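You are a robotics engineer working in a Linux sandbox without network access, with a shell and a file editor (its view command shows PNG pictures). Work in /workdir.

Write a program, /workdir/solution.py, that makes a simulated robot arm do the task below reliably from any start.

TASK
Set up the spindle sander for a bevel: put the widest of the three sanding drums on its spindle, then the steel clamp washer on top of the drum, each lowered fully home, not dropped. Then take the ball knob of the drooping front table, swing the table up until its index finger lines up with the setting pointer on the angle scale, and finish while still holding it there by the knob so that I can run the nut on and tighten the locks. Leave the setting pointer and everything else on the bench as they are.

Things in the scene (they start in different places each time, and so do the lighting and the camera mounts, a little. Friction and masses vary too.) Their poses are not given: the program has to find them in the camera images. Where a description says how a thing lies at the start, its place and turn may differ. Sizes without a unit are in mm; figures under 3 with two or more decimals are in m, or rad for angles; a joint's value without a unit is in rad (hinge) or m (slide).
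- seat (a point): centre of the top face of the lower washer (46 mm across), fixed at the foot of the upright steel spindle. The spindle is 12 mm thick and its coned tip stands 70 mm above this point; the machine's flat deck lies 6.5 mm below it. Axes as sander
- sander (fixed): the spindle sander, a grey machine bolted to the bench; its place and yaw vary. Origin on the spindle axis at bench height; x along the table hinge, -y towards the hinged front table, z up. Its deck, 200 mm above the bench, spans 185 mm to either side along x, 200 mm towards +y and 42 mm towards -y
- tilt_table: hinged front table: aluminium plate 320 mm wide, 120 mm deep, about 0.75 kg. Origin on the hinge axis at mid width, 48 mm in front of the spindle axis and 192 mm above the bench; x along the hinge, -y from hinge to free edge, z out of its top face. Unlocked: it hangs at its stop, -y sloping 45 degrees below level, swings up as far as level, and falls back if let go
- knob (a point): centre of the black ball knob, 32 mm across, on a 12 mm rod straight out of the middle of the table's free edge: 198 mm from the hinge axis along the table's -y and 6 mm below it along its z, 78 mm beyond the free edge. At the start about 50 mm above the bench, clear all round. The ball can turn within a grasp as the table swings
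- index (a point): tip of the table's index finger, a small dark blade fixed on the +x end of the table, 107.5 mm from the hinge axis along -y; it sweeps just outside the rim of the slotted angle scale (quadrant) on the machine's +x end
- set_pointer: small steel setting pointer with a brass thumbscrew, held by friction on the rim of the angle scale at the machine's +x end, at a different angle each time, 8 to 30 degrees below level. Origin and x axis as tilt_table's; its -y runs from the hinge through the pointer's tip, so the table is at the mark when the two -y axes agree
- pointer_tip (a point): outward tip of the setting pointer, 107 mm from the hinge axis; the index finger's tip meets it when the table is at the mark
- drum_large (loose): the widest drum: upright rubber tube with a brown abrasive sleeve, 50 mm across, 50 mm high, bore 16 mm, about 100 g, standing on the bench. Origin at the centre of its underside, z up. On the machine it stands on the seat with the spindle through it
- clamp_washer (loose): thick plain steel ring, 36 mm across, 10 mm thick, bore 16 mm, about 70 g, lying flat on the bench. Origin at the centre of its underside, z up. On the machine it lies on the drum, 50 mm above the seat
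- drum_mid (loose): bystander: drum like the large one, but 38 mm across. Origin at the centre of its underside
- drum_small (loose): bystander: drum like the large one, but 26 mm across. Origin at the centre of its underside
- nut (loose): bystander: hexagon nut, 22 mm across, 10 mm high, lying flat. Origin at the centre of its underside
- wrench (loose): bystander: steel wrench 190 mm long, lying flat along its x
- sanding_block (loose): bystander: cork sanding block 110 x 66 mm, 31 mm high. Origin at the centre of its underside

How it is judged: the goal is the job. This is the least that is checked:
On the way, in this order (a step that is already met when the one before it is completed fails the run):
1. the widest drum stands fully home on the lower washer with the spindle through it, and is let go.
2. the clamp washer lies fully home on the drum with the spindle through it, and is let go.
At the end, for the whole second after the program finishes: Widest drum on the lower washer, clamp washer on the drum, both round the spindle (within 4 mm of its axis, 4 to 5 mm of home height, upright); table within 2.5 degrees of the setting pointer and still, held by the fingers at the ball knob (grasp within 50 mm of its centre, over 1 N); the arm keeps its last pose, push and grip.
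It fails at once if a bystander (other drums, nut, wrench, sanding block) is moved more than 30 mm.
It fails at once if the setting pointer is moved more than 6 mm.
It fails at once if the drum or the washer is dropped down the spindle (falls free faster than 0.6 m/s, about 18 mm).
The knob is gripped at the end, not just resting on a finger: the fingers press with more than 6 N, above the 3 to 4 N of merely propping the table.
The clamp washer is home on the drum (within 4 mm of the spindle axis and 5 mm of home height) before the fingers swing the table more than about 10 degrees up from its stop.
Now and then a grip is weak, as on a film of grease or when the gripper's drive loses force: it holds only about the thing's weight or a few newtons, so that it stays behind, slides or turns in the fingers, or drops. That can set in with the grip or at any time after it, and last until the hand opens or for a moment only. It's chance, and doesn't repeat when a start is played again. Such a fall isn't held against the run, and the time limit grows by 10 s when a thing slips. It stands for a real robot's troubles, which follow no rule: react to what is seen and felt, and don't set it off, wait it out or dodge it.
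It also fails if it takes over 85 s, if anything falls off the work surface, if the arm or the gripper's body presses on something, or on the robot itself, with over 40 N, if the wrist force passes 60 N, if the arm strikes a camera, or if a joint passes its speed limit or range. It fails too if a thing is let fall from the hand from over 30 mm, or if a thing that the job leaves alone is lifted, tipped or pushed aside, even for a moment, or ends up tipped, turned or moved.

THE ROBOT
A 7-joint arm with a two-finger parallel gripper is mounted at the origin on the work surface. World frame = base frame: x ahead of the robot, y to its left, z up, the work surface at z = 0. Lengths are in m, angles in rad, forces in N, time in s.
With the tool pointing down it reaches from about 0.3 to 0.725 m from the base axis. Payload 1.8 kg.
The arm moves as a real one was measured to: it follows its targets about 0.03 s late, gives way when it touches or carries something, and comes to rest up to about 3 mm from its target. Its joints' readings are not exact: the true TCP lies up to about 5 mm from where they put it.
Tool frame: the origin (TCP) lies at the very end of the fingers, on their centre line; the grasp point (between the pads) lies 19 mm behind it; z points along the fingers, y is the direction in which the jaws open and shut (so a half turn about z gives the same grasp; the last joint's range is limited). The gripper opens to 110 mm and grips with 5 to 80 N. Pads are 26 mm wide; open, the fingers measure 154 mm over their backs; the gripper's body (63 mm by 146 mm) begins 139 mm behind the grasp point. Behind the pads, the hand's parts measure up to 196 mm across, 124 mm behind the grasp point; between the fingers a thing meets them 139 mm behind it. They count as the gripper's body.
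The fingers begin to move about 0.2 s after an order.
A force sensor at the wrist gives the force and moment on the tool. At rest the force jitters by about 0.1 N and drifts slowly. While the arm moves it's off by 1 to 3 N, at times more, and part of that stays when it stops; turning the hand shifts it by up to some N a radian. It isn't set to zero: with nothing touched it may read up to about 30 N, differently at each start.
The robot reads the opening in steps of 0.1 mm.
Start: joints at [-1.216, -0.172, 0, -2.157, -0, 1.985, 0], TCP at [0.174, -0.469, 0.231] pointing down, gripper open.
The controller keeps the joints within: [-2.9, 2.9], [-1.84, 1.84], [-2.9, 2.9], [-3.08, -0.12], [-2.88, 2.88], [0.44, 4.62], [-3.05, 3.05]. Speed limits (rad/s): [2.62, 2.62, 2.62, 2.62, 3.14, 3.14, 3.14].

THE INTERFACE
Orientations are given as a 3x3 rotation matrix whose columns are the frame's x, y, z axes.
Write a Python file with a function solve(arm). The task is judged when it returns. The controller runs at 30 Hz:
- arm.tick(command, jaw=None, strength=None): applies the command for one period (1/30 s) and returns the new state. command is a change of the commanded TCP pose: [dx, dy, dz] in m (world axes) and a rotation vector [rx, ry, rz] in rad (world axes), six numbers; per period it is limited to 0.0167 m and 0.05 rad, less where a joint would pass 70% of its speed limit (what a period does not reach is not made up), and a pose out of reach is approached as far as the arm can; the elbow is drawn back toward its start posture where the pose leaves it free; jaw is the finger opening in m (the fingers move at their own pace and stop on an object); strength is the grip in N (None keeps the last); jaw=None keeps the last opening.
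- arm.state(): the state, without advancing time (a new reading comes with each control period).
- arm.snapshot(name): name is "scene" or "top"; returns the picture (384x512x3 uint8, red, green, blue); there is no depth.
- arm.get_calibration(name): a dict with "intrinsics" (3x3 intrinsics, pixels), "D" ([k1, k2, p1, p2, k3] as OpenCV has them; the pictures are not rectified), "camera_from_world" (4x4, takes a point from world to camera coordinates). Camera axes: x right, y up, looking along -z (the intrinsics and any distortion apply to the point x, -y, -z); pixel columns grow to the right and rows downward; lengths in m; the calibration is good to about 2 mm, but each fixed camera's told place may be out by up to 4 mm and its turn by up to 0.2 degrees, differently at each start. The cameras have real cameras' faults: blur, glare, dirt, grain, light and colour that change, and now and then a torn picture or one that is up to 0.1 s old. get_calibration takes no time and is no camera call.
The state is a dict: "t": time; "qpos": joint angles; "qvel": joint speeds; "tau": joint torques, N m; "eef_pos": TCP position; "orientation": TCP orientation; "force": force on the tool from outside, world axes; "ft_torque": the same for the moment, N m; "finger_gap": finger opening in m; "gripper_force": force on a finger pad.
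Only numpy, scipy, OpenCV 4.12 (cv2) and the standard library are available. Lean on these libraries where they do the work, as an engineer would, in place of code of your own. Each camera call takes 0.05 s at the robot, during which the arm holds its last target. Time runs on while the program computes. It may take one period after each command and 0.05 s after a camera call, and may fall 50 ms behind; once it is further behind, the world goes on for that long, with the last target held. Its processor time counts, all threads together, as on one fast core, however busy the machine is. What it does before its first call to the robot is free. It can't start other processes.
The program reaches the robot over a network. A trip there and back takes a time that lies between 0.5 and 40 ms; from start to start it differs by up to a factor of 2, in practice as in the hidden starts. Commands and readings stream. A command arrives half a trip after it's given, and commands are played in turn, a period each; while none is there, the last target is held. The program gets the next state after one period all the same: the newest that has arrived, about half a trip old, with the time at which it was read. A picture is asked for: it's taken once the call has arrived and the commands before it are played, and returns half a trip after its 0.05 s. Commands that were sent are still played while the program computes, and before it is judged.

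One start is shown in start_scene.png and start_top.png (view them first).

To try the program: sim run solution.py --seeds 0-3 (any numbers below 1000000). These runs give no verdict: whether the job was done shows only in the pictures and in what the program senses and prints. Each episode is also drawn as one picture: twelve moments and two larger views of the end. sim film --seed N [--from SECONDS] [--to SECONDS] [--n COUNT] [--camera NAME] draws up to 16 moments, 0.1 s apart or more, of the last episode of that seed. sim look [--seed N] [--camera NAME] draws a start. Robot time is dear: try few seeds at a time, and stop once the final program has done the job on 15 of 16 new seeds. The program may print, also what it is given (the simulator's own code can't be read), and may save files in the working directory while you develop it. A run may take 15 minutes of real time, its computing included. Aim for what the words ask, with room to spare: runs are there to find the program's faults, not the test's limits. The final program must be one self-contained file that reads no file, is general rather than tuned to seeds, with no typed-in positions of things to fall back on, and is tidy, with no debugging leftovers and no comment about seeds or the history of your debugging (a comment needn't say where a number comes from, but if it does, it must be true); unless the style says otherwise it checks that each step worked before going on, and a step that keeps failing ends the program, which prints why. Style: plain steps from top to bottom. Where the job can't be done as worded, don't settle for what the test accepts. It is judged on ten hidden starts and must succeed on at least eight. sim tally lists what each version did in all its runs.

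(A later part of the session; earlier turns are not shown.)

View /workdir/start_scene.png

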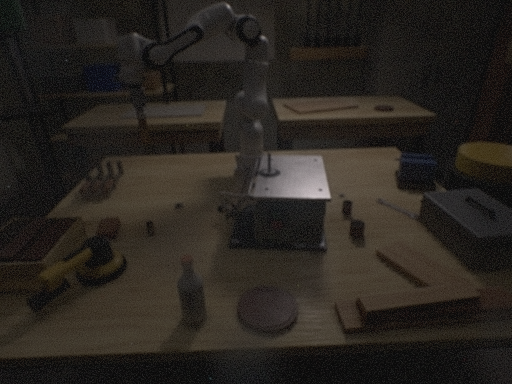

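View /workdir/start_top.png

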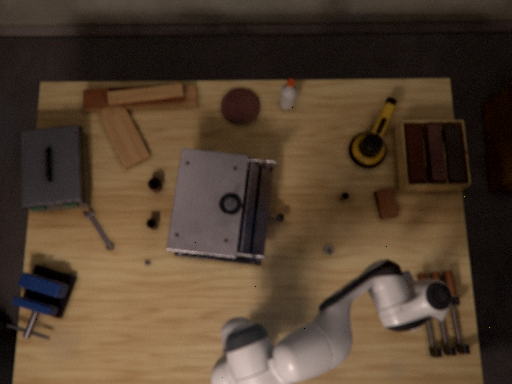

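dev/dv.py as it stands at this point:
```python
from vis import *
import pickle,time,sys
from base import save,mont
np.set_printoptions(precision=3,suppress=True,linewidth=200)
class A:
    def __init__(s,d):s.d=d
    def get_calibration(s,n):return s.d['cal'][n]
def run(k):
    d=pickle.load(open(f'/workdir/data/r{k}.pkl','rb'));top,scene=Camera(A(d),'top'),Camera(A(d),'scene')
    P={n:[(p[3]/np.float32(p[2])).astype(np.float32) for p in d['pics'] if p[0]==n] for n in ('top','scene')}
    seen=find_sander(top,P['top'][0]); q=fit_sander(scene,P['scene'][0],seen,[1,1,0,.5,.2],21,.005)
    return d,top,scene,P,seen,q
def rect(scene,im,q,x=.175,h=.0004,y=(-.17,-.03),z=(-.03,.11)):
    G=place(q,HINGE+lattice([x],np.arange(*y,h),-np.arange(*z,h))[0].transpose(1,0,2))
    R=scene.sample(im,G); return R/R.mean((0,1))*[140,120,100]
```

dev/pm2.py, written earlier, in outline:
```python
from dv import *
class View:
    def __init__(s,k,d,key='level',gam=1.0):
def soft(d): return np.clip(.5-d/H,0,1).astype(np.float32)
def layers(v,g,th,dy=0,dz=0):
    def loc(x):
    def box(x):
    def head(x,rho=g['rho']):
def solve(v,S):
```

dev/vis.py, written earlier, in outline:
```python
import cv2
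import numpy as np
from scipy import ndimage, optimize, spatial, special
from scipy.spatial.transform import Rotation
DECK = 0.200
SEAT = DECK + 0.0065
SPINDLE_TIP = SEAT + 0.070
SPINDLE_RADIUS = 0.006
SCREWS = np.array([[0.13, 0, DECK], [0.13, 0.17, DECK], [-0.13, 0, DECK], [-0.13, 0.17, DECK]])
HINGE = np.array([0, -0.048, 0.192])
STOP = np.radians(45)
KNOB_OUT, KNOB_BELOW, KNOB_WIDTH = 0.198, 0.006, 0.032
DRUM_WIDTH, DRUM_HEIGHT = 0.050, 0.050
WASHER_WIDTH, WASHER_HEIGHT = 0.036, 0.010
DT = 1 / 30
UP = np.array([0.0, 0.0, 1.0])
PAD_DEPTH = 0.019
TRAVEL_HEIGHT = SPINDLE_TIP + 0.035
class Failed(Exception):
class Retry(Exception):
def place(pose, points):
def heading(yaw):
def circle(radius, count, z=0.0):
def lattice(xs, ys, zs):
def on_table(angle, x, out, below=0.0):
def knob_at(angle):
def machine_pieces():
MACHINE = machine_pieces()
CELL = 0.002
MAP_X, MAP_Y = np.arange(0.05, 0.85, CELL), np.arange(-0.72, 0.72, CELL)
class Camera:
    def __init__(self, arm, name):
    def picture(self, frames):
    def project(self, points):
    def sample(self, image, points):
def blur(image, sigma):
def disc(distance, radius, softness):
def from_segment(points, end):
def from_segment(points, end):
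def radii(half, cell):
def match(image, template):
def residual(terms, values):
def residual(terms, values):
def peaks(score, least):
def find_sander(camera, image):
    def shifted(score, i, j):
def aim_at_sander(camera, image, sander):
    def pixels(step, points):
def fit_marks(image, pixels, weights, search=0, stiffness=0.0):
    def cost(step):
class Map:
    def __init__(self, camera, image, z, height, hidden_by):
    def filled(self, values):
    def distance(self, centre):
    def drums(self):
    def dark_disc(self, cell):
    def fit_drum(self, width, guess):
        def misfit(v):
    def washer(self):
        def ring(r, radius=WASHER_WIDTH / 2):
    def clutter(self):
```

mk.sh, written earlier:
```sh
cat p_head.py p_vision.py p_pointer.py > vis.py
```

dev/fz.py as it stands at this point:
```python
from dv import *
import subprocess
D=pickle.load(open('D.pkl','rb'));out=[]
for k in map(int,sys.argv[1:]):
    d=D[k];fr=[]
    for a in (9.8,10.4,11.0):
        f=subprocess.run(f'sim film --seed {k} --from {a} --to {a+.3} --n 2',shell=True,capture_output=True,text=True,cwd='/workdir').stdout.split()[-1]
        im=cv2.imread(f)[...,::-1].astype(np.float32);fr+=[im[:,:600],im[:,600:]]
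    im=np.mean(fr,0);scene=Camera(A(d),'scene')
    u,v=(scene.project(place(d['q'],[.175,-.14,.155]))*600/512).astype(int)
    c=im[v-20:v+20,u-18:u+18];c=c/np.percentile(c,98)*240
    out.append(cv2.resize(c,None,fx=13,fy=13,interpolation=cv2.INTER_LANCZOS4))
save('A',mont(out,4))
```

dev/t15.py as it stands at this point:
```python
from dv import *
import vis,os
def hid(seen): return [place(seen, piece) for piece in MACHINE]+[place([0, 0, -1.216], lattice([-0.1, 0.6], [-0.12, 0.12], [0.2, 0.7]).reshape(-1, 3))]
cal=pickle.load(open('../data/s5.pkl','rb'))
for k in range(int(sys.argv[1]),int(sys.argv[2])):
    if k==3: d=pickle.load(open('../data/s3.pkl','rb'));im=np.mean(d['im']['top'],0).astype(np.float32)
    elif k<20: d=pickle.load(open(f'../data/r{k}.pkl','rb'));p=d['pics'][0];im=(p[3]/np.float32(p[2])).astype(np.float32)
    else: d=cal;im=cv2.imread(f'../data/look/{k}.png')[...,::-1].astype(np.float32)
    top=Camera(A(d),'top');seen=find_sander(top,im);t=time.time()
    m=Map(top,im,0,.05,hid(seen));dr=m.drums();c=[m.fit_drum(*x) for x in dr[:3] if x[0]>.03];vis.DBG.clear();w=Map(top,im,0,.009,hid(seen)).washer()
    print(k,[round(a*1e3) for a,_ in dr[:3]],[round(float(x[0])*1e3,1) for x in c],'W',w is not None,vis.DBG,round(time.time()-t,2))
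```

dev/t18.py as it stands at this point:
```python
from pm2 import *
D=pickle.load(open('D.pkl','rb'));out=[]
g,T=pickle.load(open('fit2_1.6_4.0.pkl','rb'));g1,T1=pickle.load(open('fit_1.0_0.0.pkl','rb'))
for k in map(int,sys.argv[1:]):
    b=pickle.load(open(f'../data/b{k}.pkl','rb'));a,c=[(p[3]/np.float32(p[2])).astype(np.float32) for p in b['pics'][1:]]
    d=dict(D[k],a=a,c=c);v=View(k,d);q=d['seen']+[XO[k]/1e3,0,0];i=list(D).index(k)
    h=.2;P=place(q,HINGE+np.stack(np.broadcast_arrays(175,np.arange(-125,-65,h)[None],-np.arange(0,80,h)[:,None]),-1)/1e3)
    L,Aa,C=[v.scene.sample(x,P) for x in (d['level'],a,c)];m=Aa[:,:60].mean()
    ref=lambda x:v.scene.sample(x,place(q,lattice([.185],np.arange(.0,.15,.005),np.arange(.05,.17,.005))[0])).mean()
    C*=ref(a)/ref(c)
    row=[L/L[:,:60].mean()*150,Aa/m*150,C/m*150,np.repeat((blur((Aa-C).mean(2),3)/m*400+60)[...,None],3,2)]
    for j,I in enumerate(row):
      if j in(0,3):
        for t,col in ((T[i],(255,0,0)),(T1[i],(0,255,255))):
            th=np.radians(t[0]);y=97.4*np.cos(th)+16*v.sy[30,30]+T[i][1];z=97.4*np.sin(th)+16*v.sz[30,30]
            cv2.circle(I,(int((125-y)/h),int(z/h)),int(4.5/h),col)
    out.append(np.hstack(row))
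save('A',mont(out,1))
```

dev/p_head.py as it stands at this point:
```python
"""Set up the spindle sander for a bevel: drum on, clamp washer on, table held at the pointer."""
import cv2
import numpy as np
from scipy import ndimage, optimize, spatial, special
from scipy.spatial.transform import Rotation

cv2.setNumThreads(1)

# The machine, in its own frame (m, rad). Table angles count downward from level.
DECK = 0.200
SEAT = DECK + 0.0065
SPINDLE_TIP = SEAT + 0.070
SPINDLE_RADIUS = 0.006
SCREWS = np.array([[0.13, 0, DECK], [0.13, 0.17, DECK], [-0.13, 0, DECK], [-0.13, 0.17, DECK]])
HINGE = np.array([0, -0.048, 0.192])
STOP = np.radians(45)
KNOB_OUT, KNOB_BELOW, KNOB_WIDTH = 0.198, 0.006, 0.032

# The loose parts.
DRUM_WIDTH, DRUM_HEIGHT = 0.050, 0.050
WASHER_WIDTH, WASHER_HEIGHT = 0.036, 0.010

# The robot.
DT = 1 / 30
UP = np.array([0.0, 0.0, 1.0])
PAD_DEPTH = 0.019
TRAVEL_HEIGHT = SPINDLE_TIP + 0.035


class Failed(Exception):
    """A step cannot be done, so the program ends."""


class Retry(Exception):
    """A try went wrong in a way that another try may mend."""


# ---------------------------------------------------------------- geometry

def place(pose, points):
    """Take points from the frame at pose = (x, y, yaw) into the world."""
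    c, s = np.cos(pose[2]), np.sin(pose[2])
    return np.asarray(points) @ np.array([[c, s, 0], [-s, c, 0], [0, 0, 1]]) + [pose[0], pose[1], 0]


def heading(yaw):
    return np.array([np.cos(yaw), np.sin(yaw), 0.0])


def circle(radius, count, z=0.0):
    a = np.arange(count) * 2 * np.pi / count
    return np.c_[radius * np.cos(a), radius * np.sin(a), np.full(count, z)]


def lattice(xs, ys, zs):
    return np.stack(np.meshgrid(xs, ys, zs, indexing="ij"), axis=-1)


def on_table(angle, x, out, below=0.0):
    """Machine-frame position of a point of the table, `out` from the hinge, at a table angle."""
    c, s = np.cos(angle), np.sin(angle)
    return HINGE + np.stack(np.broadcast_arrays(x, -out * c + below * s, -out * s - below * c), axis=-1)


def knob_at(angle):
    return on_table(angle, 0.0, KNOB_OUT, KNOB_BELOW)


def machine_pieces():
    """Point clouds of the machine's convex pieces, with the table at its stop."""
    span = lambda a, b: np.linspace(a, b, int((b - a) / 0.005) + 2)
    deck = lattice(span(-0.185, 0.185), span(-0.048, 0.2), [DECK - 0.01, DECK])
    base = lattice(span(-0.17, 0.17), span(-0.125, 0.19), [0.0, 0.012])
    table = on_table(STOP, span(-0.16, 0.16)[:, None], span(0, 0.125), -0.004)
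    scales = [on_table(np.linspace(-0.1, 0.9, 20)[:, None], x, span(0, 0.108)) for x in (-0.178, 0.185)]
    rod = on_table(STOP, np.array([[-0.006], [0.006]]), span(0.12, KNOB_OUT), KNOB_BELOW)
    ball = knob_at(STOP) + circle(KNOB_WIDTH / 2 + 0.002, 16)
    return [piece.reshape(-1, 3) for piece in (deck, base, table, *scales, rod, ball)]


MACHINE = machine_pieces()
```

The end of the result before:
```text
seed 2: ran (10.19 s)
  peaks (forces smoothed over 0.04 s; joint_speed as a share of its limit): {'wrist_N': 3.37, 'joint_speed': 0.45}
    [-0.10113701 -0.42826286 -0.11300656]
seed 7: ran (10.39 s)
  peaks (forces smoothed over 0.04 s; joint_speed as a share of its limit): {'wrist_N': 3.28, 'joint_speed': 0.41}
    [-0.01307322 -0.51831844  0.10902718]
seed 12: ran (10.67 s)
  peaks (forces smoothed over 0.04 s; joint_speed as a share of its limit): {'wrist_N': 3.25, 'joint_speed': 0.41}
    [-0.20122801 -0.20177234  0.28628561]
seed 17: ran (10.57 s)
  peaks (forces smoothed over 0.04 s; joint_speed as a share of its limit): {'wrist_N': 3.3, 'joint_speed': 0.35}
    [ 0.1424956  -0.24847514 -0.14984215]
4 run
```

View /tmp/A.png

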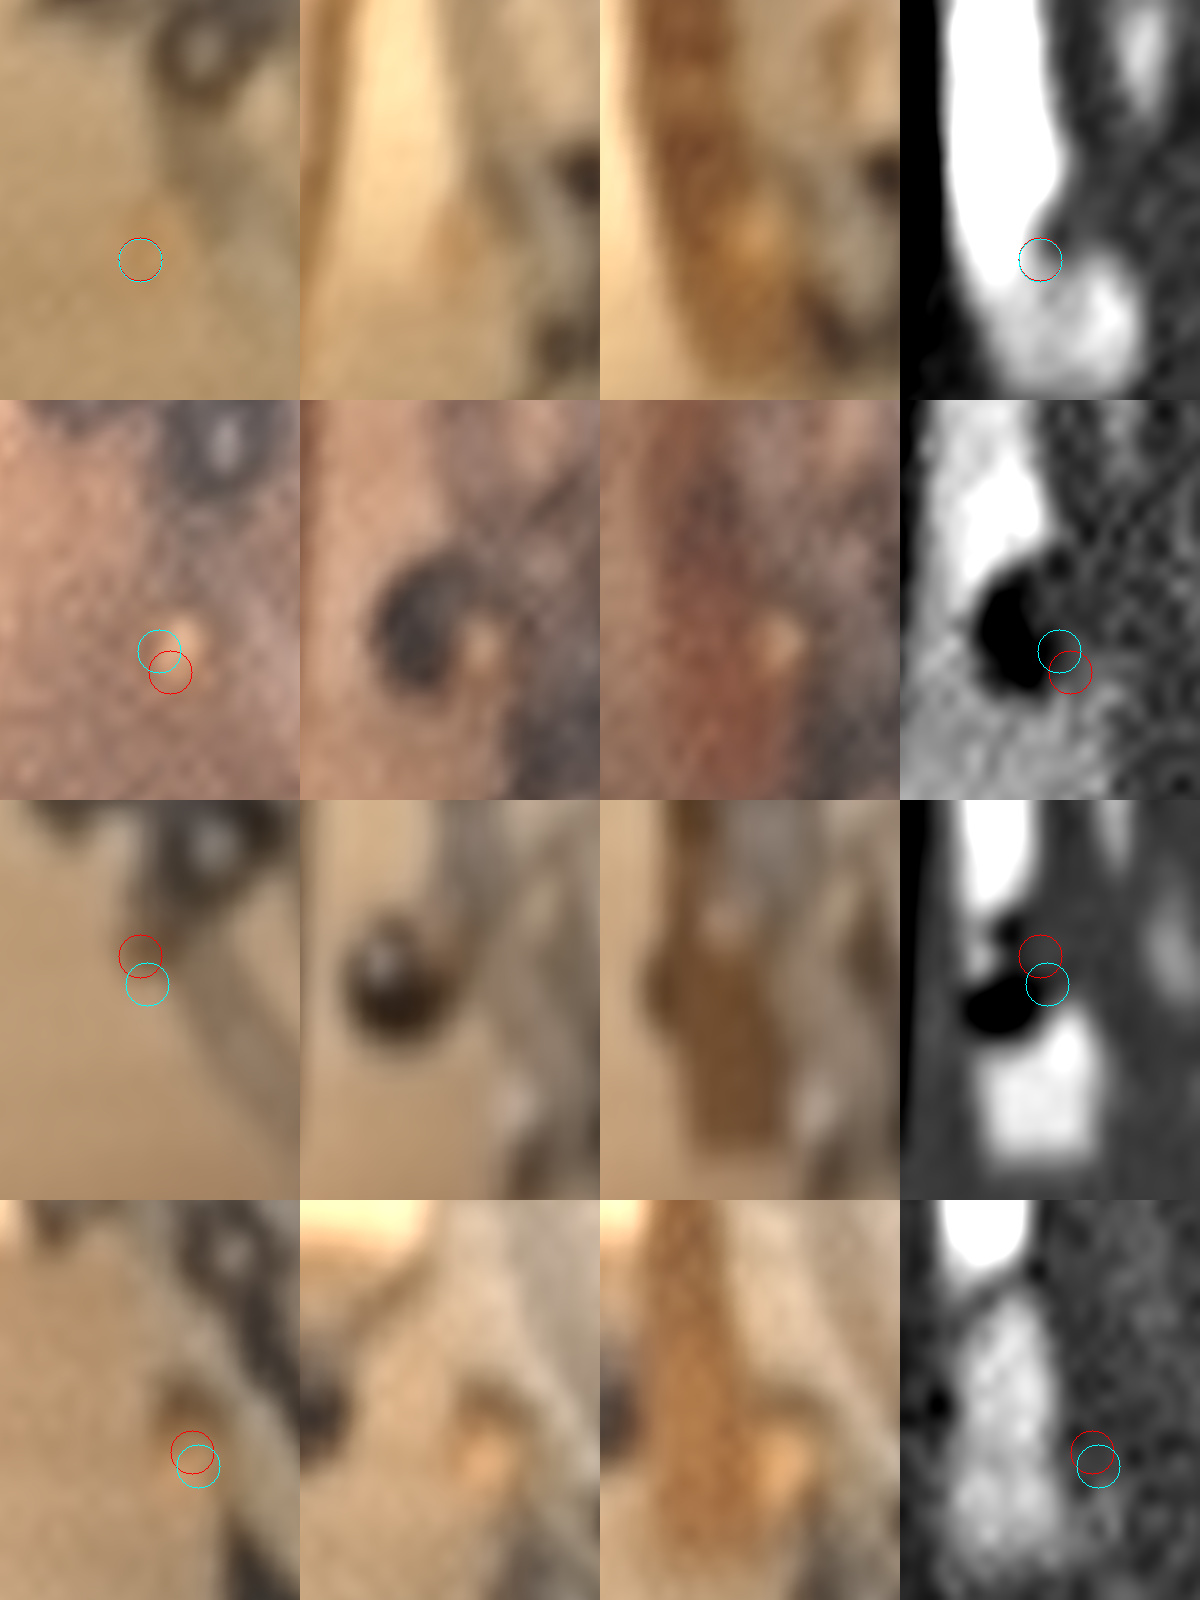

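```bash
cd /workdir/dev; cat > getfilm.py <<'E'
from dv import *
import subprocess,os
from concurrent.futures import ThreadPoolExecutor
def film(k,ts):
    fr=[]
    for a in ts:
        f=subprocess.run(f'sim film --seed {k} --from {a} --to {a+.3} --n 2',shell=True,capture_output=True,text=True,cwd='/workdir').stdout.split()[-1]
        im=cv2.imread(f)[...,::-1].astype(np.float32);fr+=[im[:,:600],im[:,600:]];os.remove(f)
    return np.array(fr)
if __name__=='__main__':
  for k in map(int,sys.argv[1:]):
    d=pickle.load(open(f'../data/r{k}.pkl','rb'));p=[p for p in d['pics'] if p[0]=='scene' and p[2]>=40][-1];t=p[1]['t']
    F=film(k,[t+.3,t+1.2]);print(k,t,F.std(0)[200:300,200:300].mean());np.save(f'../data/f{k}.npy',F.mean(0))
E
time python3 getfilm.py 0 1 4 5 6 8 9 10 11 13 14 15 16 18 19
cat > t19.py <<'E'
from pm2 import *
import os
D=pickle.load(open('D.pkl','rb'));out=[];F={}
g,T=pickle.load(open('fit2_1.6_4.0.pkl','rb'))
for i,(k,d) in enumerate(D.items()):
    if not os.path.exists(f'../data/f{k}.npy'):continue
    im=np.load(f'../data/f{k}.npy');cal=pickle.loads(pickle.dumps(d['cal']));K=cal['scene']['intrinsics'];K[:2]*=600/512;K[:2,2]=[299.5,224.5];cal['scene']['D']*=0
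    F[k]=dict(cal=cal,level=im,start=im,seen=d['seen']);v=View(k,F[k]);q=d['seen']+[XO[k]/1e3,0,0]
    th=np.radians(T[i][0]);h=.13;y0=97.4*np.cos(th)+8*v.sy[30,30];z0=97.4*np.sin(th)+5
    P=place(q,HINGE+np.stack(np.broadcast_arrays(175,np.arange(-y0-24,-y0+24,h)[None][:,:369],-np.arange(z0-26,z0+26,h)[:400,None]),-1)/1e3)
    I=v.scene.sample(im,P);I=I/np.percentile(I.mean(2),90)*180
    for x,col in ((175,(0,255,0)),(191,(255,0,0))):
        for r in (97.4,107)[:1+(x==175)]:
            cv2.circle(I,(int((y0+24-r*np.cos(th)-(x-175)*v.sy[30,30])/h),int((r*np.sin(th)+(x-175)*v.sz[30,30]-z0+26)/h)),2,col,-1)
    cv2.putText(I,'%d %.0f %.2f'%(k,T[i][0],v.sy[30,30]),(3,390),0,.6,(255,255,255),2);out.append((v.sy[30,30],I))
pickle.dump(F,open('F.pkl','wb'));save('A',mont([o[1] for o in sorted(out,key=lambda o:o[0])],5))
E
python3 t19.py
```

View /tmp/A.png

```text
0 9.4583 0.008398007
1 9.2 0.0019448929
4 48.85 0.009324282
5 46.6167 0.0054437597
6 46.4667 0.013343452
8 9.2083 0.001956218
9 9.2833 0.0013165063
10 9.325 0.0040124403
11 9.15 0.009759504
13 9.3 0.007178761
14 9.4917 0.0008386751
15 9.5083 0.0018622009
16 9.2917 0.001784049
18 9.15 0.000967222
19 9.225 0.0015414432

real	1m53.387s
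user	0m3.426s
sys	0m0.975s
```

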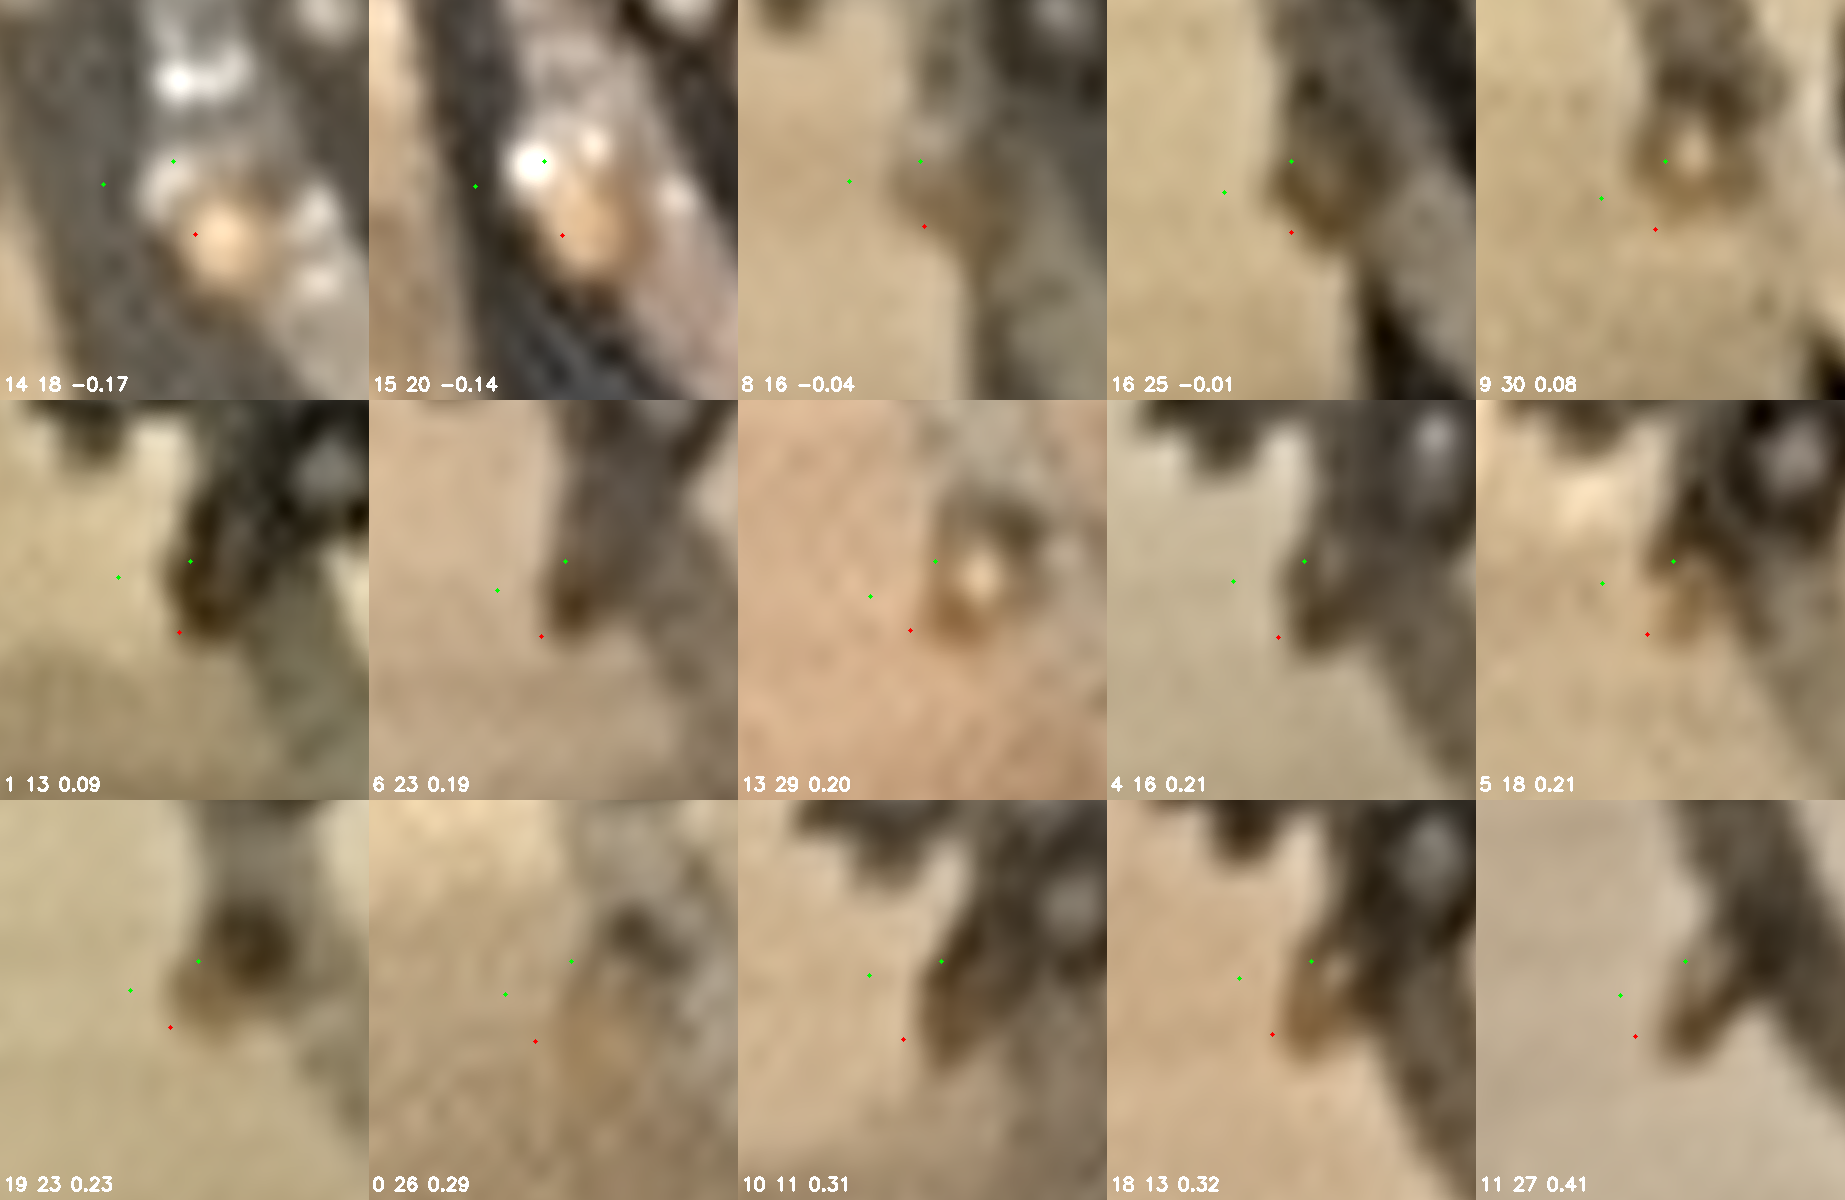

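```bash
cd /workdir/dev; cat > t20.py <<'E'
from pm2 import *
F=pickle.load(open('F.pkl','rb'));D=pickle.load(open('D.pkl','rb'))
def dots(k,d,im):
    sc=Camera(A(d),'scene');q=d['seen']+[XO[k]/1e3,0,0];aim_at_sander(sc,im,q);o=[]
    L=ndimage.spline_filter(blur(im.mean(2),.8)-blur(im.mean(2),3))
    for s in SCREWS[:2]:
        u=sc.project(place(q,s));r=optimize.minimize(lambda v:ndimage.map_coordinates(L,(u+v)[::-1,None],prefilter=False)[0],[0,0],method='Nelder-Mead',options=dict(initial_simplex=[[0,0],[.5,0],[0,.5]]));o.append((u,u+r.x))
    return np.linalg.norm(o[1][1]-o[0][1])/np.linalg.norm(o[1][0]-o[0][0])
a=np.array([(dots(k,d,d['level']),dots(k,D[k],D[k]['level'])) for k,d in F.items()]);print(a.T,np.median(a,0))
E
python3 t20.py
```

```text
[[0.979 0.981 0.98  0.977 0.981 0.98  0.973 0.985 0.981 0.977 0.981 0.988 0.979 0.979 0.979]
 [0.997 1.006 0.999 1.001 1.001 0.999 0.992 1.003 1.003 0.994 0.998 1.002 0.999 0.999 0.997]] [0.98  0.999]
```

```bash
cd /workdir/dev; sed -i 's/K\[:2\]\*=600\/512/K[:2]*=600\/512*.98/' t19.py; python3 t19.py
cat > pm3.py <<'E'
from pm2 import *
import pm2
G0=dict(xq=174.,rq=99.5,rin=87.,xb=180.,ra=89.,rb=100.,w=6.,xt=178.,wt=3.,xh0=181.,xh1=190.,rt=96.,rho=5.5,sig=2.,py=-129.,off=0.)
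def layers(v,g,th,dy=0,dz=0):
    g={k:float(x) for k,x in g.items()};dy=float(dy)
    at=lambda x:(Y-dy-v.sy*(x-175),Z-dz-v.sz*(x-175))
    c,s=float(np.cos(np.radians(th))),float(np.sin(np.radians(th)))
    def loc(x):
        y,z=at(x);return y*c+z*s,-y*s+z*c
    y,z=at(175-(192-10-Z)/v.sz)
    plate=soft(y-(-48-g['py']))
    y,z=at(g['xq']);r=np.hypot(y,z);an=np.degrees(np.arctan2(z,y))
    rim=soft(r-g['rq']);slot=soft(r-g['rin'])
    def box(x):
        a,b=loc(x);return np.maximum(np.maximum(g['ra']-a,a-g['rb']),abs(b)-g['w'])
    def head(x,rho=g['rho']):
        a,b=loc(x);return np.hypot(a-g['rt'],b-g['off'])-rho
    a,b=loc(g['xt']);tip=soft(np.maximum(np.maximum(98-a,a-107),abs(b)-g['wt']*(108-a)/8))
    sw=lambda f,x0,x1:soft(np.min([f(float(x)) for x in np.linspace(x0,x1,4)],0))
    u,w=(Y-100)/20,(Z-40)/30;t=(an-25)/20
    st=[(np.ones_like(plate),[1,u,w,w*w,u*w,w**3]),(plate,[1]),(rim,[1,t,t*t,(r-95)/10]),(slot,[1]),(sw(box,g['xq'],g['xb']),[1]),(tip,[1]),(soft(box(g['xb'])),[1]),(sw(head,g['xh0'],g['xh1']),[1]),(soft(head(g['xh1'])),[1])]
    cols=[];free=np.ones_like(plate)
    for m,bs in st[::-1]:
        cols+=[(free*m*b).astype(np.float32) for b in bs[::-1]];free=free*(1-m)
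    S=np.stack(cols[::-1],-1);sg=g['sig']*v.dist/H
    return cv2.GaussianBlur(S,(0,0),sg,sigmaY=sg*1.17)
def solve(v,S):
    X=S[v.m].astype(float);b=v.im[v.m]@M;n=X.shape[1];K=[];R=[]
    for ch,(lam,mu,wt) in enumerate(((.5,[0]*5,1),(2.5,[-.03,0,0,.13,.2],1.),(3,[0]*5,1.))):
        Pm=np.eye(n)*.05;Pm[0,0]=Pm[7,7]=0;Pm[10,10]=1;t=np.zeros(n)
        for j,i in enumerate(range(12,17)): Pm[i]=0;Pm[i,i]=lam;Pm[i,7]=-lam;t[i]=mu[j]*lam
        XX=np.r_[X,Pm];bb=np.r_[b[:,ch],t]
        k=np.linalg.solve(XX.T@XX+1e-9*np.eye(n),XX.T@bb);K.append(k);R.append((XX@k-bb)*wt)
    return np.array(K).T,np.concatenate(R)
pm2.layers=layers;pm2.solve=solve
E
cat > pj3.py <<'E'
from pm3 import *
src=sys.argv[1];gam=float(sys.argv[2]);dx=float(sys.argv[3])
D=pickle.load(open(src+'.pkl','rb'));V={k:View(k,d,gam=gam) for k,d in D.items()}
T0=dict(zip(pickle.load(open('D.pkl','rb')),pickle.load(open('fit2_1.6_4.0.pkl','rb'))[1][:,0]))
T=np.array([[T0[k],0,0] for k in V])
names=[n for n in G0 if n not in('off',)]
g0=dict(G0,sig=1.6 if src=='F' else 2.4)
for n in('xb','xt','xh0','xh1'):g0[n]+=dx
T[:,0]-=dx*.35
Vs=list(V.values());n=len(names)
def res1(v,g,t):
    g=dict(g);g['sig']*=np.exp(t[2]*.1)
    return solve(v,layers(v,g,t[0],t[1]))[1]
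g=dict(g0)
for it in range(14):
    JJ=np.zeros((n+3*len(Vs),)*2);Jr=np.zeros(len(JJ));cost=0
    for i,v in enumerate(Vs):
        r=res1(v,g,T[i]);w=1/(r.std()*np.sqrt(40));J=[];cost+=np.log(r.std())
        for nm in names:
            a,b=dict(g),dict(g);a[nm]+=.2;b[nm]-=.2;J.append((res1(v,a,T[i])-res1(v,b,T[i]))/.4)
        for j in range(3):
            e=np.eye(3)[j]*.2;J.append((res1(v,g,T[i]+e)-res1(v,g,T[i]-e))/.4)
        J=np.array(J).T*w;idx=np.r_[np.arange(n),n+3*i+np.arange(3)]
        JJ[np.ix_(idx,idx)]+=J.T@J;Jr[idx]+=J.T@r*w
    pr=np.r_[np.full(n,1/3**2),np.tile([0,1/.4**2,1/1.**2],len(Vs))];x=np.r_[[g[m]-g0[m] for m in names],(T*[0,1,1]).ravel()]
    st=-np.linalg.solve(JJ+np.diag(pr+.2),Jr+pr*x)
    for j,m in enumerate(names):g[m]+=st[j]
    T+=st[n:].reshape(-1,3)
sd=np.sqrt(np.diag(np.linalg.inv(JJ+np.diag(pr))))
print(src,gam,dx,'cost',round(cost/len(Vs),4),' '.join('%s=%.1f(%.1f)'%(m,g[m],s) for m,s in zip(names,sd)));print(np.c_[list(V),T].T.round(1))
pickle.dump((g,dict(zip(V,T))),open(f'fit3_{src}_{gam}_{dx}.pkl','wb'))
if src=='F' and gam==1 and dx==0:show(V,g,[t[:2] for t in T])
E
export OMP_NUM_THREADS=1 OPENBLAS_NUM_THREADS=1; (python3 pj3.py F 1 0 & python3 pj3.py F 1.6 3 & python3 pj3.py D 1.6 0 & python3 pj3.py D 1 3; wait)
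```

View /tmp/A.png

```text
F 1.6 3.0 cost -3.5514 xq=173.1(0.4) rq=99.6(0.2) rin=88.9(0.6) xb=182.3(0.5) ra=89.4(0.4) rb=101.2(0.3) w=5.5(0.2) xt=178.6(0.5) wt=5.0(0.4) xh0=180.1(0.7) xh1=191.5(0.5) rt=97.0(0.2) rho=4.6(0.1) sig=1.5(0.1) py=-130.5(0.2)
[[ 0.   1.   4.   5.   6.   8.   9.  10.  11.  13.  14.  15.  16.  18.  19. ]
 [27.7 11.9 15.8 16.3 21.5 16.4 28.  11.  27.8 29.1 19.2 19.  24.4 13.2 23.2]
 [-0.3  0.6 -0.3 -0.1 -0.3  0.8 -0.7 -0.3 -0.7 -0.7  0.7  0.8  0.5 -0.1 -0.7]
 [ 0.1 -0.3 -0.3  0.4 -0.2  0.6 -0.2 -0.8 -0.1 -0.3 -0.   0.9  0.  -0.1  0.3]]
F 1.0 0.0 cost -3.4105 xq=172.2(0.4) rq=99.9(0.2) rin=90.8(0.4) xb=179.4(0.5) ra=89.4(0.3) rb=100.8(0.3) w=5.7(0.1) xt=176.9(0.5) wt=4.6(0.5) xh0=178.3(0.7) xh1=190.2(0.5) rt=97.4(0.2) rho=4.5(0.1) sig=1.6(0.1) py=-130.3(0.2)
[[ 0.   1.   4.   5.   6.   8.   9.  10.  11.  13.  14.  15.  16.  18.  19. ]
 [27.7 12.3 16.1 16.6 21.7 16.8 28.4 11.2 27.9 29.5 19.7 19.5 24.6 13.6 23.2]
 [-0.3  0.4 -0.4 -0.2 -0.4  0.7 -0.6 -0.4 -0.8 -0.6  0.6  0.9  0.4 -0.1 -0.7]
 [ 0.1 -0.5 -0.3  0.3 -0.2  0.4 -0.1 -0.9  0.  -0.5  0.1  1.2  0.1 -0.2  0.3]]
D 1.0 3.0 cost -3.9184 xq=173.8(0.4) rq=99.1(0.2) rin=87.9(0.7) xb=183.1(0.7) ra=87.9(0.4) rb=99.3(0.7) w=6.0(0.2) xt=176.4(0.5) wt=7.6(0.4) xh0=181.1(0.7) xh1=192.2(0.5) rt=96.6(0.2) rho=4.6(0.1) sig=2.5(0.1) py=-129.7(0.2)
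[[ 0.   1.   2.   4.   5.   6.   7.   8.   9.  10.  11.  12.  13.  14.  15.  16.  17.  18.  19. ]
 [27.  13.  24.3 15.7 17.1 21.2 26.8 16.  28.6 10.2 27.5 12.3 28.6 19.3 20.5 24.7 23.2 12.6 23.2]
 [-0.5  0.1 -0.7  0.  -0.1 -0.4  0.2  0.8 -0.6 -0.4 -0.7 -0.3 -0.6  1.   1.2  0.4 -0.2 -0.3 -0.7]
 [-0.2 -1.   0.2 -0.4  0.   0.4  0.  -0.2 -0.3 -0.8 -0.4  0.2 -0.3  1.5  1.1 -0.2  0.7 -0.6  0.2]]
D 1.6 0.0 cost -4.0137 xq=174.2(0.4) rq=99.0(0.2) rin=87.6(0.7) xb=182.8(0.7) ra=88.0(0.5) rb=98.0(1.0) w=5.8(0.2) xt=175.7(0.5) wt=8.2(0.4) xh0=180.3(0.8) xh1=191.1(0.5) rt=97.4(0.2) rho=4.4(0.1) sig=2.4(0.1) py=-130.2(0.2)
[[ 0.   1.   2.   4.   5.   6.   7.   8.   9.  10.  11.  12.  13.  14.  15.  16.  17.  18.  19. ]
 [27.2 13.3 24.5 16.7 17.5 22.1 27.1 16.3 28.8 10.9 27.9 12.9 28.9 19.3 20.8 25.2 26.  13.2 23.8]
 [-0.5  0.2 -0.7  0.  -0.  -0.2  0.2  0.8 -0.6 -0.2 -0.3 -0.3 -0.5  0.8  1.1  0.4 -0.4 -0.2 -0.4]
 [-0.2 -0.9  0.5 -0.3  0.2  0.3 -0.1 -0.1 -0.3 -0.6 -0.1  0.4 -0.1  0.7  0.4 -0.1  0.5 -0.5  0.2]]
```

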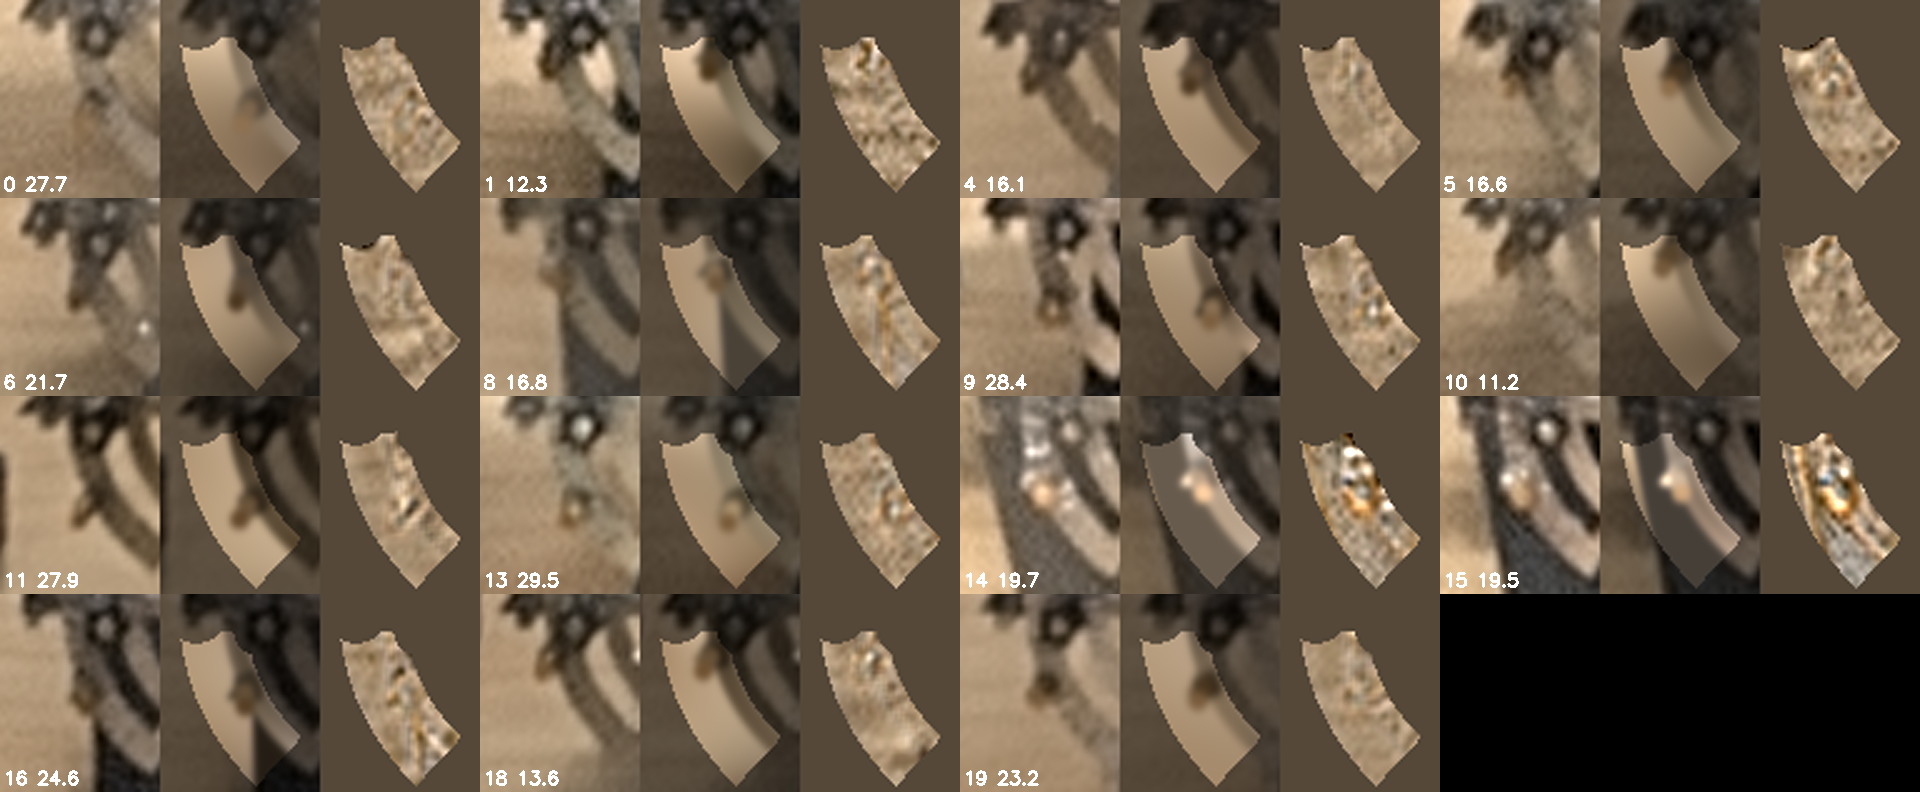

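```bash
cd /workdir/dev; cat > p_pointer.py <<'E'
class ScaleView:
    """The scene camera's view of the angle scale's rim while the table is level. Lengths in mm.

    The setting pointer is only a few pixels across and mirrors its surroundings, so it is found by
    its shape: the view is drawn as layers, and their colours are fitted for each angle in turn.
    """
    CELL, PLANE, BLUR = 1.25, 175, 2.4

    def __init__(self, camera, image, sander, drums):
        out, down = np.meshgrid(np.arange(58, 130, self.CELL), np.arange(0, 95, self.CELL))
        self.grid = np.stack([out, down], axis=-1)
        points = HINGE + np.stack([np.full_like(out, self.PLANE), -out, -down], axis=-1) / 1000
        sight = unplace(sander, camera.position) - points
        self.slope = sight[..., 1:] / sight[..., :1]

        radius, angle = np.hypot(out, down), np.degrees(np.arctan2(down, out))
        lock_knob, index_finger = np.hypot(out - 80, down - 10) < 15, np.hypot(out - 113, down - 2) < 16
        self.used = (radius > 89) & (radius < 122) & (angle > 7) & (angle < 47) & ~lock_knob & ~index_finger
        colour = camera.sample(image, place(sander, points))[self.used] ** GAM
        colour = colour / colour.mean(0) / GAM
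        self.channels = colour @ np.array([[1 / 3, 1, -0.5], [1 / 3, 0, 1], [1 / 3, -1, -0.5]])

        def ground(z):
            return (points + sight * (z - points[..., 2:]) / sight[..., 2:])[..., :2] * 1000

        u, v = (out - 100) / 20, (down - 40) / 30
        layers = [(1, [1, u, v, v * v, u * v, v ** 3])]
        things = [self.cover(-130 - ground(0.01)[..., 1])]
        for width, centre in drums:
            centre = unplace(sander, [*centre, 0])[:2] * 1000
            things.append(self.cover(from_segment(centre - ground(0), ground(DRUM_HEIGHT) - ground(0)) - width * 500))
            things.append(self.cover(np.linalg.norm(centre - ground(DRUM_HEIGHT), axis=-1) - width * 500))
        for thing in things:
            if thing.any():
                layers.append((thing, [1, *np.gradient(blur(thing, 1))]))
        r, along = np.linalg.norm(self.crossing(174), axis=-1), (angle - 25) / 20
        layers.append((self.cover(r - 99.3), [(r - 95) / 30, along, along ** 2, self.cover(r - 88), 1]))
        self.backdrop = self.stack(np.zeros(out.shape + (0,), np.float32), layers)

    def crossing(self, x):
        """Where each line of sight crosses the plane at x, as (out, down) from the hinge."""
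        return self.grid - self.slope * (x - self.PLANE)

    def cover(self, distance):
        return np.clip(0.5 - distance / self.CELL, 0, 1).astype(np.float32)

    @staticmethod
    def stack(terms, layers):
        """Lay each (cover, shading terms) over what is behind it."""
        for cover, shading in layers:
            new = np.stack(np.broadcast_arrays(*shading, np.empty(terms.shape[:2]))[:-1], axis=-1)
            cover = np.float32(cover)[..., None]
            terms = np.concatenate([terms * (1 - cover), new.astype(np.float32) * cover], axis=-1)
        return terms

    def pointer(self, angle):
        """Covers of the pointer's steel block (sides, tip, face) and its brass thumbscrew (side, face)."""
        turn = np.array([[np.cos(angle), -np.sin(angle)], [np.sin(angle), np.cos(angle)]])

        def block(x):
            return (abs(self.crossing(x) @ turn - [94.5, 0]) - [6, 5.7]).max(-1)

        def screw(x):
            return np.linalg.norm(self.crossing(x) @ turn - [97.2, 0], axis=-1) - 4.6

        out, across = np.moveaxis(self.crossing(177) @ turn, -1, 0)
        tip = np.maximum(abs(out - 102.5) - 4.5, abs(across) - 0.7 * (108 - out))
        return [self.cover(d) for d in (np.min([block(x) for x in (174, 178, 182)], axis=0), tip, block(182),
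                                        np.min([screw(x) for x in (181, 184.5, 188, 191.5)], axis=0), screw(191.5))]

    def misfit(self, angle):
        """Squared error of the best colouring, given that steel looks like the rim and brass is yellower."""
        terms = self.stack(self.backdrop, [(cover, [1]) for cover in self.pointer(angle)])
        sigma = self.BLUR / self.CELL
        terms = cv2.GaussianBlur(terms, (0, 0), sigma, sigmaY=1.17 * sigma)[self.used].astype(float)
        count = terms.shape[1]
        from_rim = np.eye(count)[-5:] - np.eye(count)[-6]
        total = 0.0
        for values, firmness, usual in zip(self.channels.T, FIRM, (0, BRASS, 0)):
            rows = np.r_[terms, firmness * from_rim, 0.02 * np.eye(count)]
            wanted = np.r_[values, firmness * np.full(5, usual), np.zeros(count)]
            total += np.sum((rows @ np.linalg.solve(rows.T @ rows, rows.T @ wanted) - wanted) ** 2)
        return total

    def mark(self):
        """The pointer's angle below level, and how far the reading may be out."""
        angles = np.radians(np.arange(7.5, 30.6, 0.5))
        misfit = self.m = np.array([self.misfit(angle) for angle in angles])
        weight = (misfit.min() / misfit) ** POW
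        mean = np.average(angles, weights=weight)
        return mean, np.sqrt(np.average((angles - mean) ** 2, weights=weight))

GAM=1.5;FIRM=(0.5,2.5,3);BRASS=[-0.03,0,0,0.13,0.2];POW=30

def see_table_angle(camera, image, sander, expected):
    """The table's angle, from the knob's rod against the bench; None where the rod does not stand out."""
    angles = expected + np.radians(np.arange(-9, 12, 0.2))
    rod = on_table(angles[:, None], 0.0, np.arange(0.152, 0.168, 0.002), KNOB_BELOW)
    profile = np.log(camera.sample(image, place(sander, rod)).mean(1) + 4)
    gains = []
    for angle in angles[20:-20]:
        across = (angles - angle) * 160
        near = abs(across) < 12
        behind = np.c_[np.ones(len(across)), across][near]
        bar = disc(abs(across), 6.8, 2.2)[near]
        plain, with_bar = (residual(t, profile[near]) for t in (behind, np.c_[behind, bar, bar * across[near]]))
        gains.append((plain @ plain - with_bar @ with_bar - 3 * with_bar @ with_bar, 1 - with_bar @ with_bar / (plain @ plain), angle))
    return max(gains)


E
python3 - <<'E'
s=open('p_head.py').read()
s=s.replace('''def heading(''','''def unplace(pose, points):
    return place([0, 0, -pose[2]], np.asarray(points) - [pose[0], pose[1], 0])


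def heading(''')
open('p_head.py','w').write(s)
E
sh mk.sh; cat > t21.py <<'E'
from dv import *
import vis
from pm2 import XO
D=pickle.load(open('D.pkl','rb'));L={k:t[0] for k,t in pickle.load(open('fit3_F_1.6_3.0.pkl','rb'))[1].items()}
C={}
for k,d in D.items():
    sc=Camera(A(d),'scene');q=d['seen']+[XO[k]/1e3,0,0];aim_at_sander(sc,d['start'],q);C[k]=sc,q
np.set_printoptions(precision=1)
print(np.array(list(D),float));print(np.array([L.get(k,np.nan) for k in D]))
for gam,firm,br in ((1.5,(.5,2.5,3),(.13,.2)),(1,(.5,2.5,3),(.13,.2)),(2.2,(.5,2.5,3),(.13,.2)),(1.5,(1,4,4),(.13,.2)),(1.5,(.25,1.5,3),(.13,.2)),(1.5,(.5,2.5,3),(.2,.27))):
    vis.GAM,vis.FIRM,vis.BRASS=gam,firm,[-.03,0,0,*br];t=time.time()
    r=np.degrees([ScaleView(C[k][0],d['level'],C[k][1],[]).mark() for k,d in D.items()]);e=np.array([r[i,0]-L[k] for i,k in enumerate(D) if k in L])
    print(gam,firm,br,'bias %.2f sd %.2f max %.1f'%(e.mean(),e.std(),abs(e).max()),round((time.time()-t)/19,2));print(r.T)
for key,ex in(('level',0),('end',20)):
    print(np.array([(lambda g:(g[0],g[1]*10,np.degrees(g[2])))(see_table_angle(C[k][0],d[key],C[k][1],np.radians(ex))) for k,d in D.items()]).T)
E
python3 t21.py
```

```text
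[ 0.  1.  2.  4.  5.  6.  7.  8.  9. 10. 11. 12. 13. 14. 15. 16. 17. 18. 19.]
[27.7 11.9  nan 15.8 16.3 21.5  nan 16.4 28.  11.  27.8  nan 29.1 19.2 19.  24.4  nan 13.2 23.2]
1.5 (0.5, 2.5, 3) (0.13, 0.2) bias 0.20 sd 0.47 max 0.9 0.19
[[27.6 12.3 24.7 16.  16.9 22.2 26.2 15.5 28.5 11.4 28.5 12.9 28.7 19.  19.8 24.3 25.  13.1 23.7]
 [ 0.5  0.3  0.4  0.3  0.5  0.4  0.5  0.4  0.7  0.5  0.   0.3  0.5  0.3  0.3  0.3  1.1  0.3  0.2]]
1 (0.5, 2.5, 3) (0.13, 0.2) bias 0.18 sd 0.48 max 0.9 0.2
[[27.6 12.3 24.7 16.  16.8 22.1 26.3 15.5 28.5 11.3 28.5 12.9 28.7 19.  19.8 24.2 24.3 13.  23.7]
 [ 0.4  0.3  0.4  0.3  0.4  0.4  0.6  0.4  0.6  0.4  0.1  0.3  0.5  0.4  0.3  0.3  1.2  0.3  0.2]]
2.2 (0.5, 2.5, 3) (0.13, 0.2) bias 0.23 sd 0.48 max 0.9 0.21
[[27.7 12.2 24.8 16.1 16.9 22.3 26.2 15.6 28.6 11.5 28.5 12.9 28.7 19.  19.8 24.3 25.6 13.2 23.7]
 [ 0.5  0.3  0.4  0.3  0.6  0.4  0.5  0.4  1.   0.5  0.   0.3  0.5  0.3  0.3  0.3  0.8  0.4  0.2]]
1.5 (1, 4, 4) (0.13, 0.2) bias 0.16 sd 0.50 max 1.0 0.19
[[27.6 12.1 24.7 16.  16.7 22.2 26.3 15.4 28.3 11.4 28.5 13.  28.4 19.  19.8 24.3 24.7 13.1 23.7]
 [ 0.5  0.4  0.4  0.3  0.5  0.4  0.5  0.4  0.8  0.4  0.   0.3  0.6  0.4  0.3  0.3  1.   0.3  0.2]]
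1.5 (0.25, 1.5, 3) (0.13, 0.2) bias 0.23 sd 0.46 max 0.9 0.19
[[27.6 12.3 24.8 16.  17.  22.2 26.3 15.6 28.7 11.3 28.5 12.8 28.9 19.  19.8 24.3 25.3 13.1 23.7]
 [ 0.5  0.3  0.4  0.3  0.5  0.5  0.7  0.4  0.7  0.6  0.1  0.3  0.5  0.3  0.3  0.3  1.2  0.4  0.2]]
1.5 (0.5, 2.5, 3) (0.2, 0.27) bias 0.21 sd 0.47 max 0.9 0.2
[[27.7 12.3 24.7 16.  16.9 22.2 26.3 15.6 28.5 11.3 28.5 12.9 28.7 19.  19.8 24.3 25.2 13.1 23.7]
 [ 0.5  0.3  0.4  0.3  0.5  0.4  0.5  0.4  0.7  0.5  0.1  0.3  0.5  0.3  0.3  0.3  0.9  0.4  0.2]]
[[ 1.9  4.7  2.2  3.8  4.   5.7  1.3  3.4  1.6  1.   2.5  3.   1.9  3.9  1.7  2.   3.5  7.6  1.4]
 [ 9.6  9.6  9.6  9.6  9.6  9.6  9.9  9.7  9.8  9.6  9.6  9.5  9.6  9.7  9.7  9.7  9.6  9.6  9.7]
 [-0.  -0.6  0.2  5.6  3.6  5.6 -0.   1.2 -0.2  0.4  1.8 -0.  -0.  -0.4 -0.  -0.  -0.4 -0.8  0.4]]
[[ 4.8  2.3  4.3  4.8  5.8  4.4  2.6  2.5  3.2  5.3  4.3  1.1  3.1  2.5  1.3  3.1  5.4  4.6  1.6]
 [ 9.6  9.7  9.7  9.7  9.7  9.7  9.7  9.8  9.6  9.7  9.8  9.7  9.7  9.6  9.7  9.9  9.7  9.9  9.9]
 [20.2 21.  22.2 21.6 21.8 22.  20.  22.4 20.8 21.6 21.8 20.8 22.  21.  20.8 18.  19.8 24.8 18.4]]
```

```bash
cd /workdir/dev; python3 - <<'E'
s=open('p_pointer.py').read()
a=s.index("GAM=1.5")
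s=s[:a]+'''
def see_table_angle(camera, image, sander, expected):
    """The table's angle, from the dark line of the knob's rod; None where the rod does not stand out."""
    angles = expected + np.radians(np.arange(-9, 13, 0.2))
    rod = on_table(angles[:, None], 0.0, np.arange(0.150, 0.170, 0.002), KNOB_BELOW + 0.0015)
    light = np.log(camera.sample(image.mean(2), place(sander, rod)) + 4)
    darkness = np.median(ndimage.gaussian_filter1d(light, 6, axis=0, order=2), axis=1)[20:-20] * 36
    best = darkness.argmax()
    return darkness[best], angles[20 + best]


'''
s=s.replace("** GAM","** 1.5").replace("/ GAM","/ 1.5").replace("FIRM, (0, BRASS, 0)","(0.5, 2.5, 3), (0, [-0.03, 0, 0, 0.15, 0.22], 0)").replace("** POW","** 30").replace("misfit = self.m =","misfit =")
open('p_pointer.py','w').write(s)
s=open('t21.py').read()
s=s[:s.index("for gam")]+'''for key,ex in(('level',0),('end',20)):
    print(np.array([(lambda g:(g[0]*100,np.degrees(g[1])))(see_table_angle(C[k][0],d[key],C[k][1],np.radians(ex))) for k,d in D.items()]).T)
'''
open('t22.py','w').write(s)
E
sh mk.sh; python3 t22.py
```

```text
[ 0.  1.  2.  4.  5.  6.  7.  8.  9. 10. 11. 12. 13. 14. 15. 16. 17. 18. 19.]
[27.7 11.9  nan 15.8 16.3 21.5  nan 16.4 28.  11.  27.8  nan 29.1 19.2 19.  24.4  nan 13.2 23.2]
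[[11.4 19.2 12.1 17.  18.3 22.3  9.2 16.4 10.   8.9 14.  13.2 10.9 16.8 11.4 12.4 15.9 26.7  9.7]
 [ 0.2 -0.4  0.6  4.2  4.   4.2  0.4 -0.4 -0.   0.6  0.8 -0.2  0.2 -0.   0.4  0.2 -0.2 -0.2  0.8]]
[[20.5 11.8 19.2 19.5 21.4 18.1 13.6 15.  15.2 21.3 19.6 10.1 15.4 11.5  9.1 16.  20.  18.8 10.4]
 [20.6 19.6 20.4 20.2 20.2 20.4 20.6 20.8 21.  20.  20.  21.2 20.4 20.4 21.  21.4 20.2 20.2 21.6]]
```

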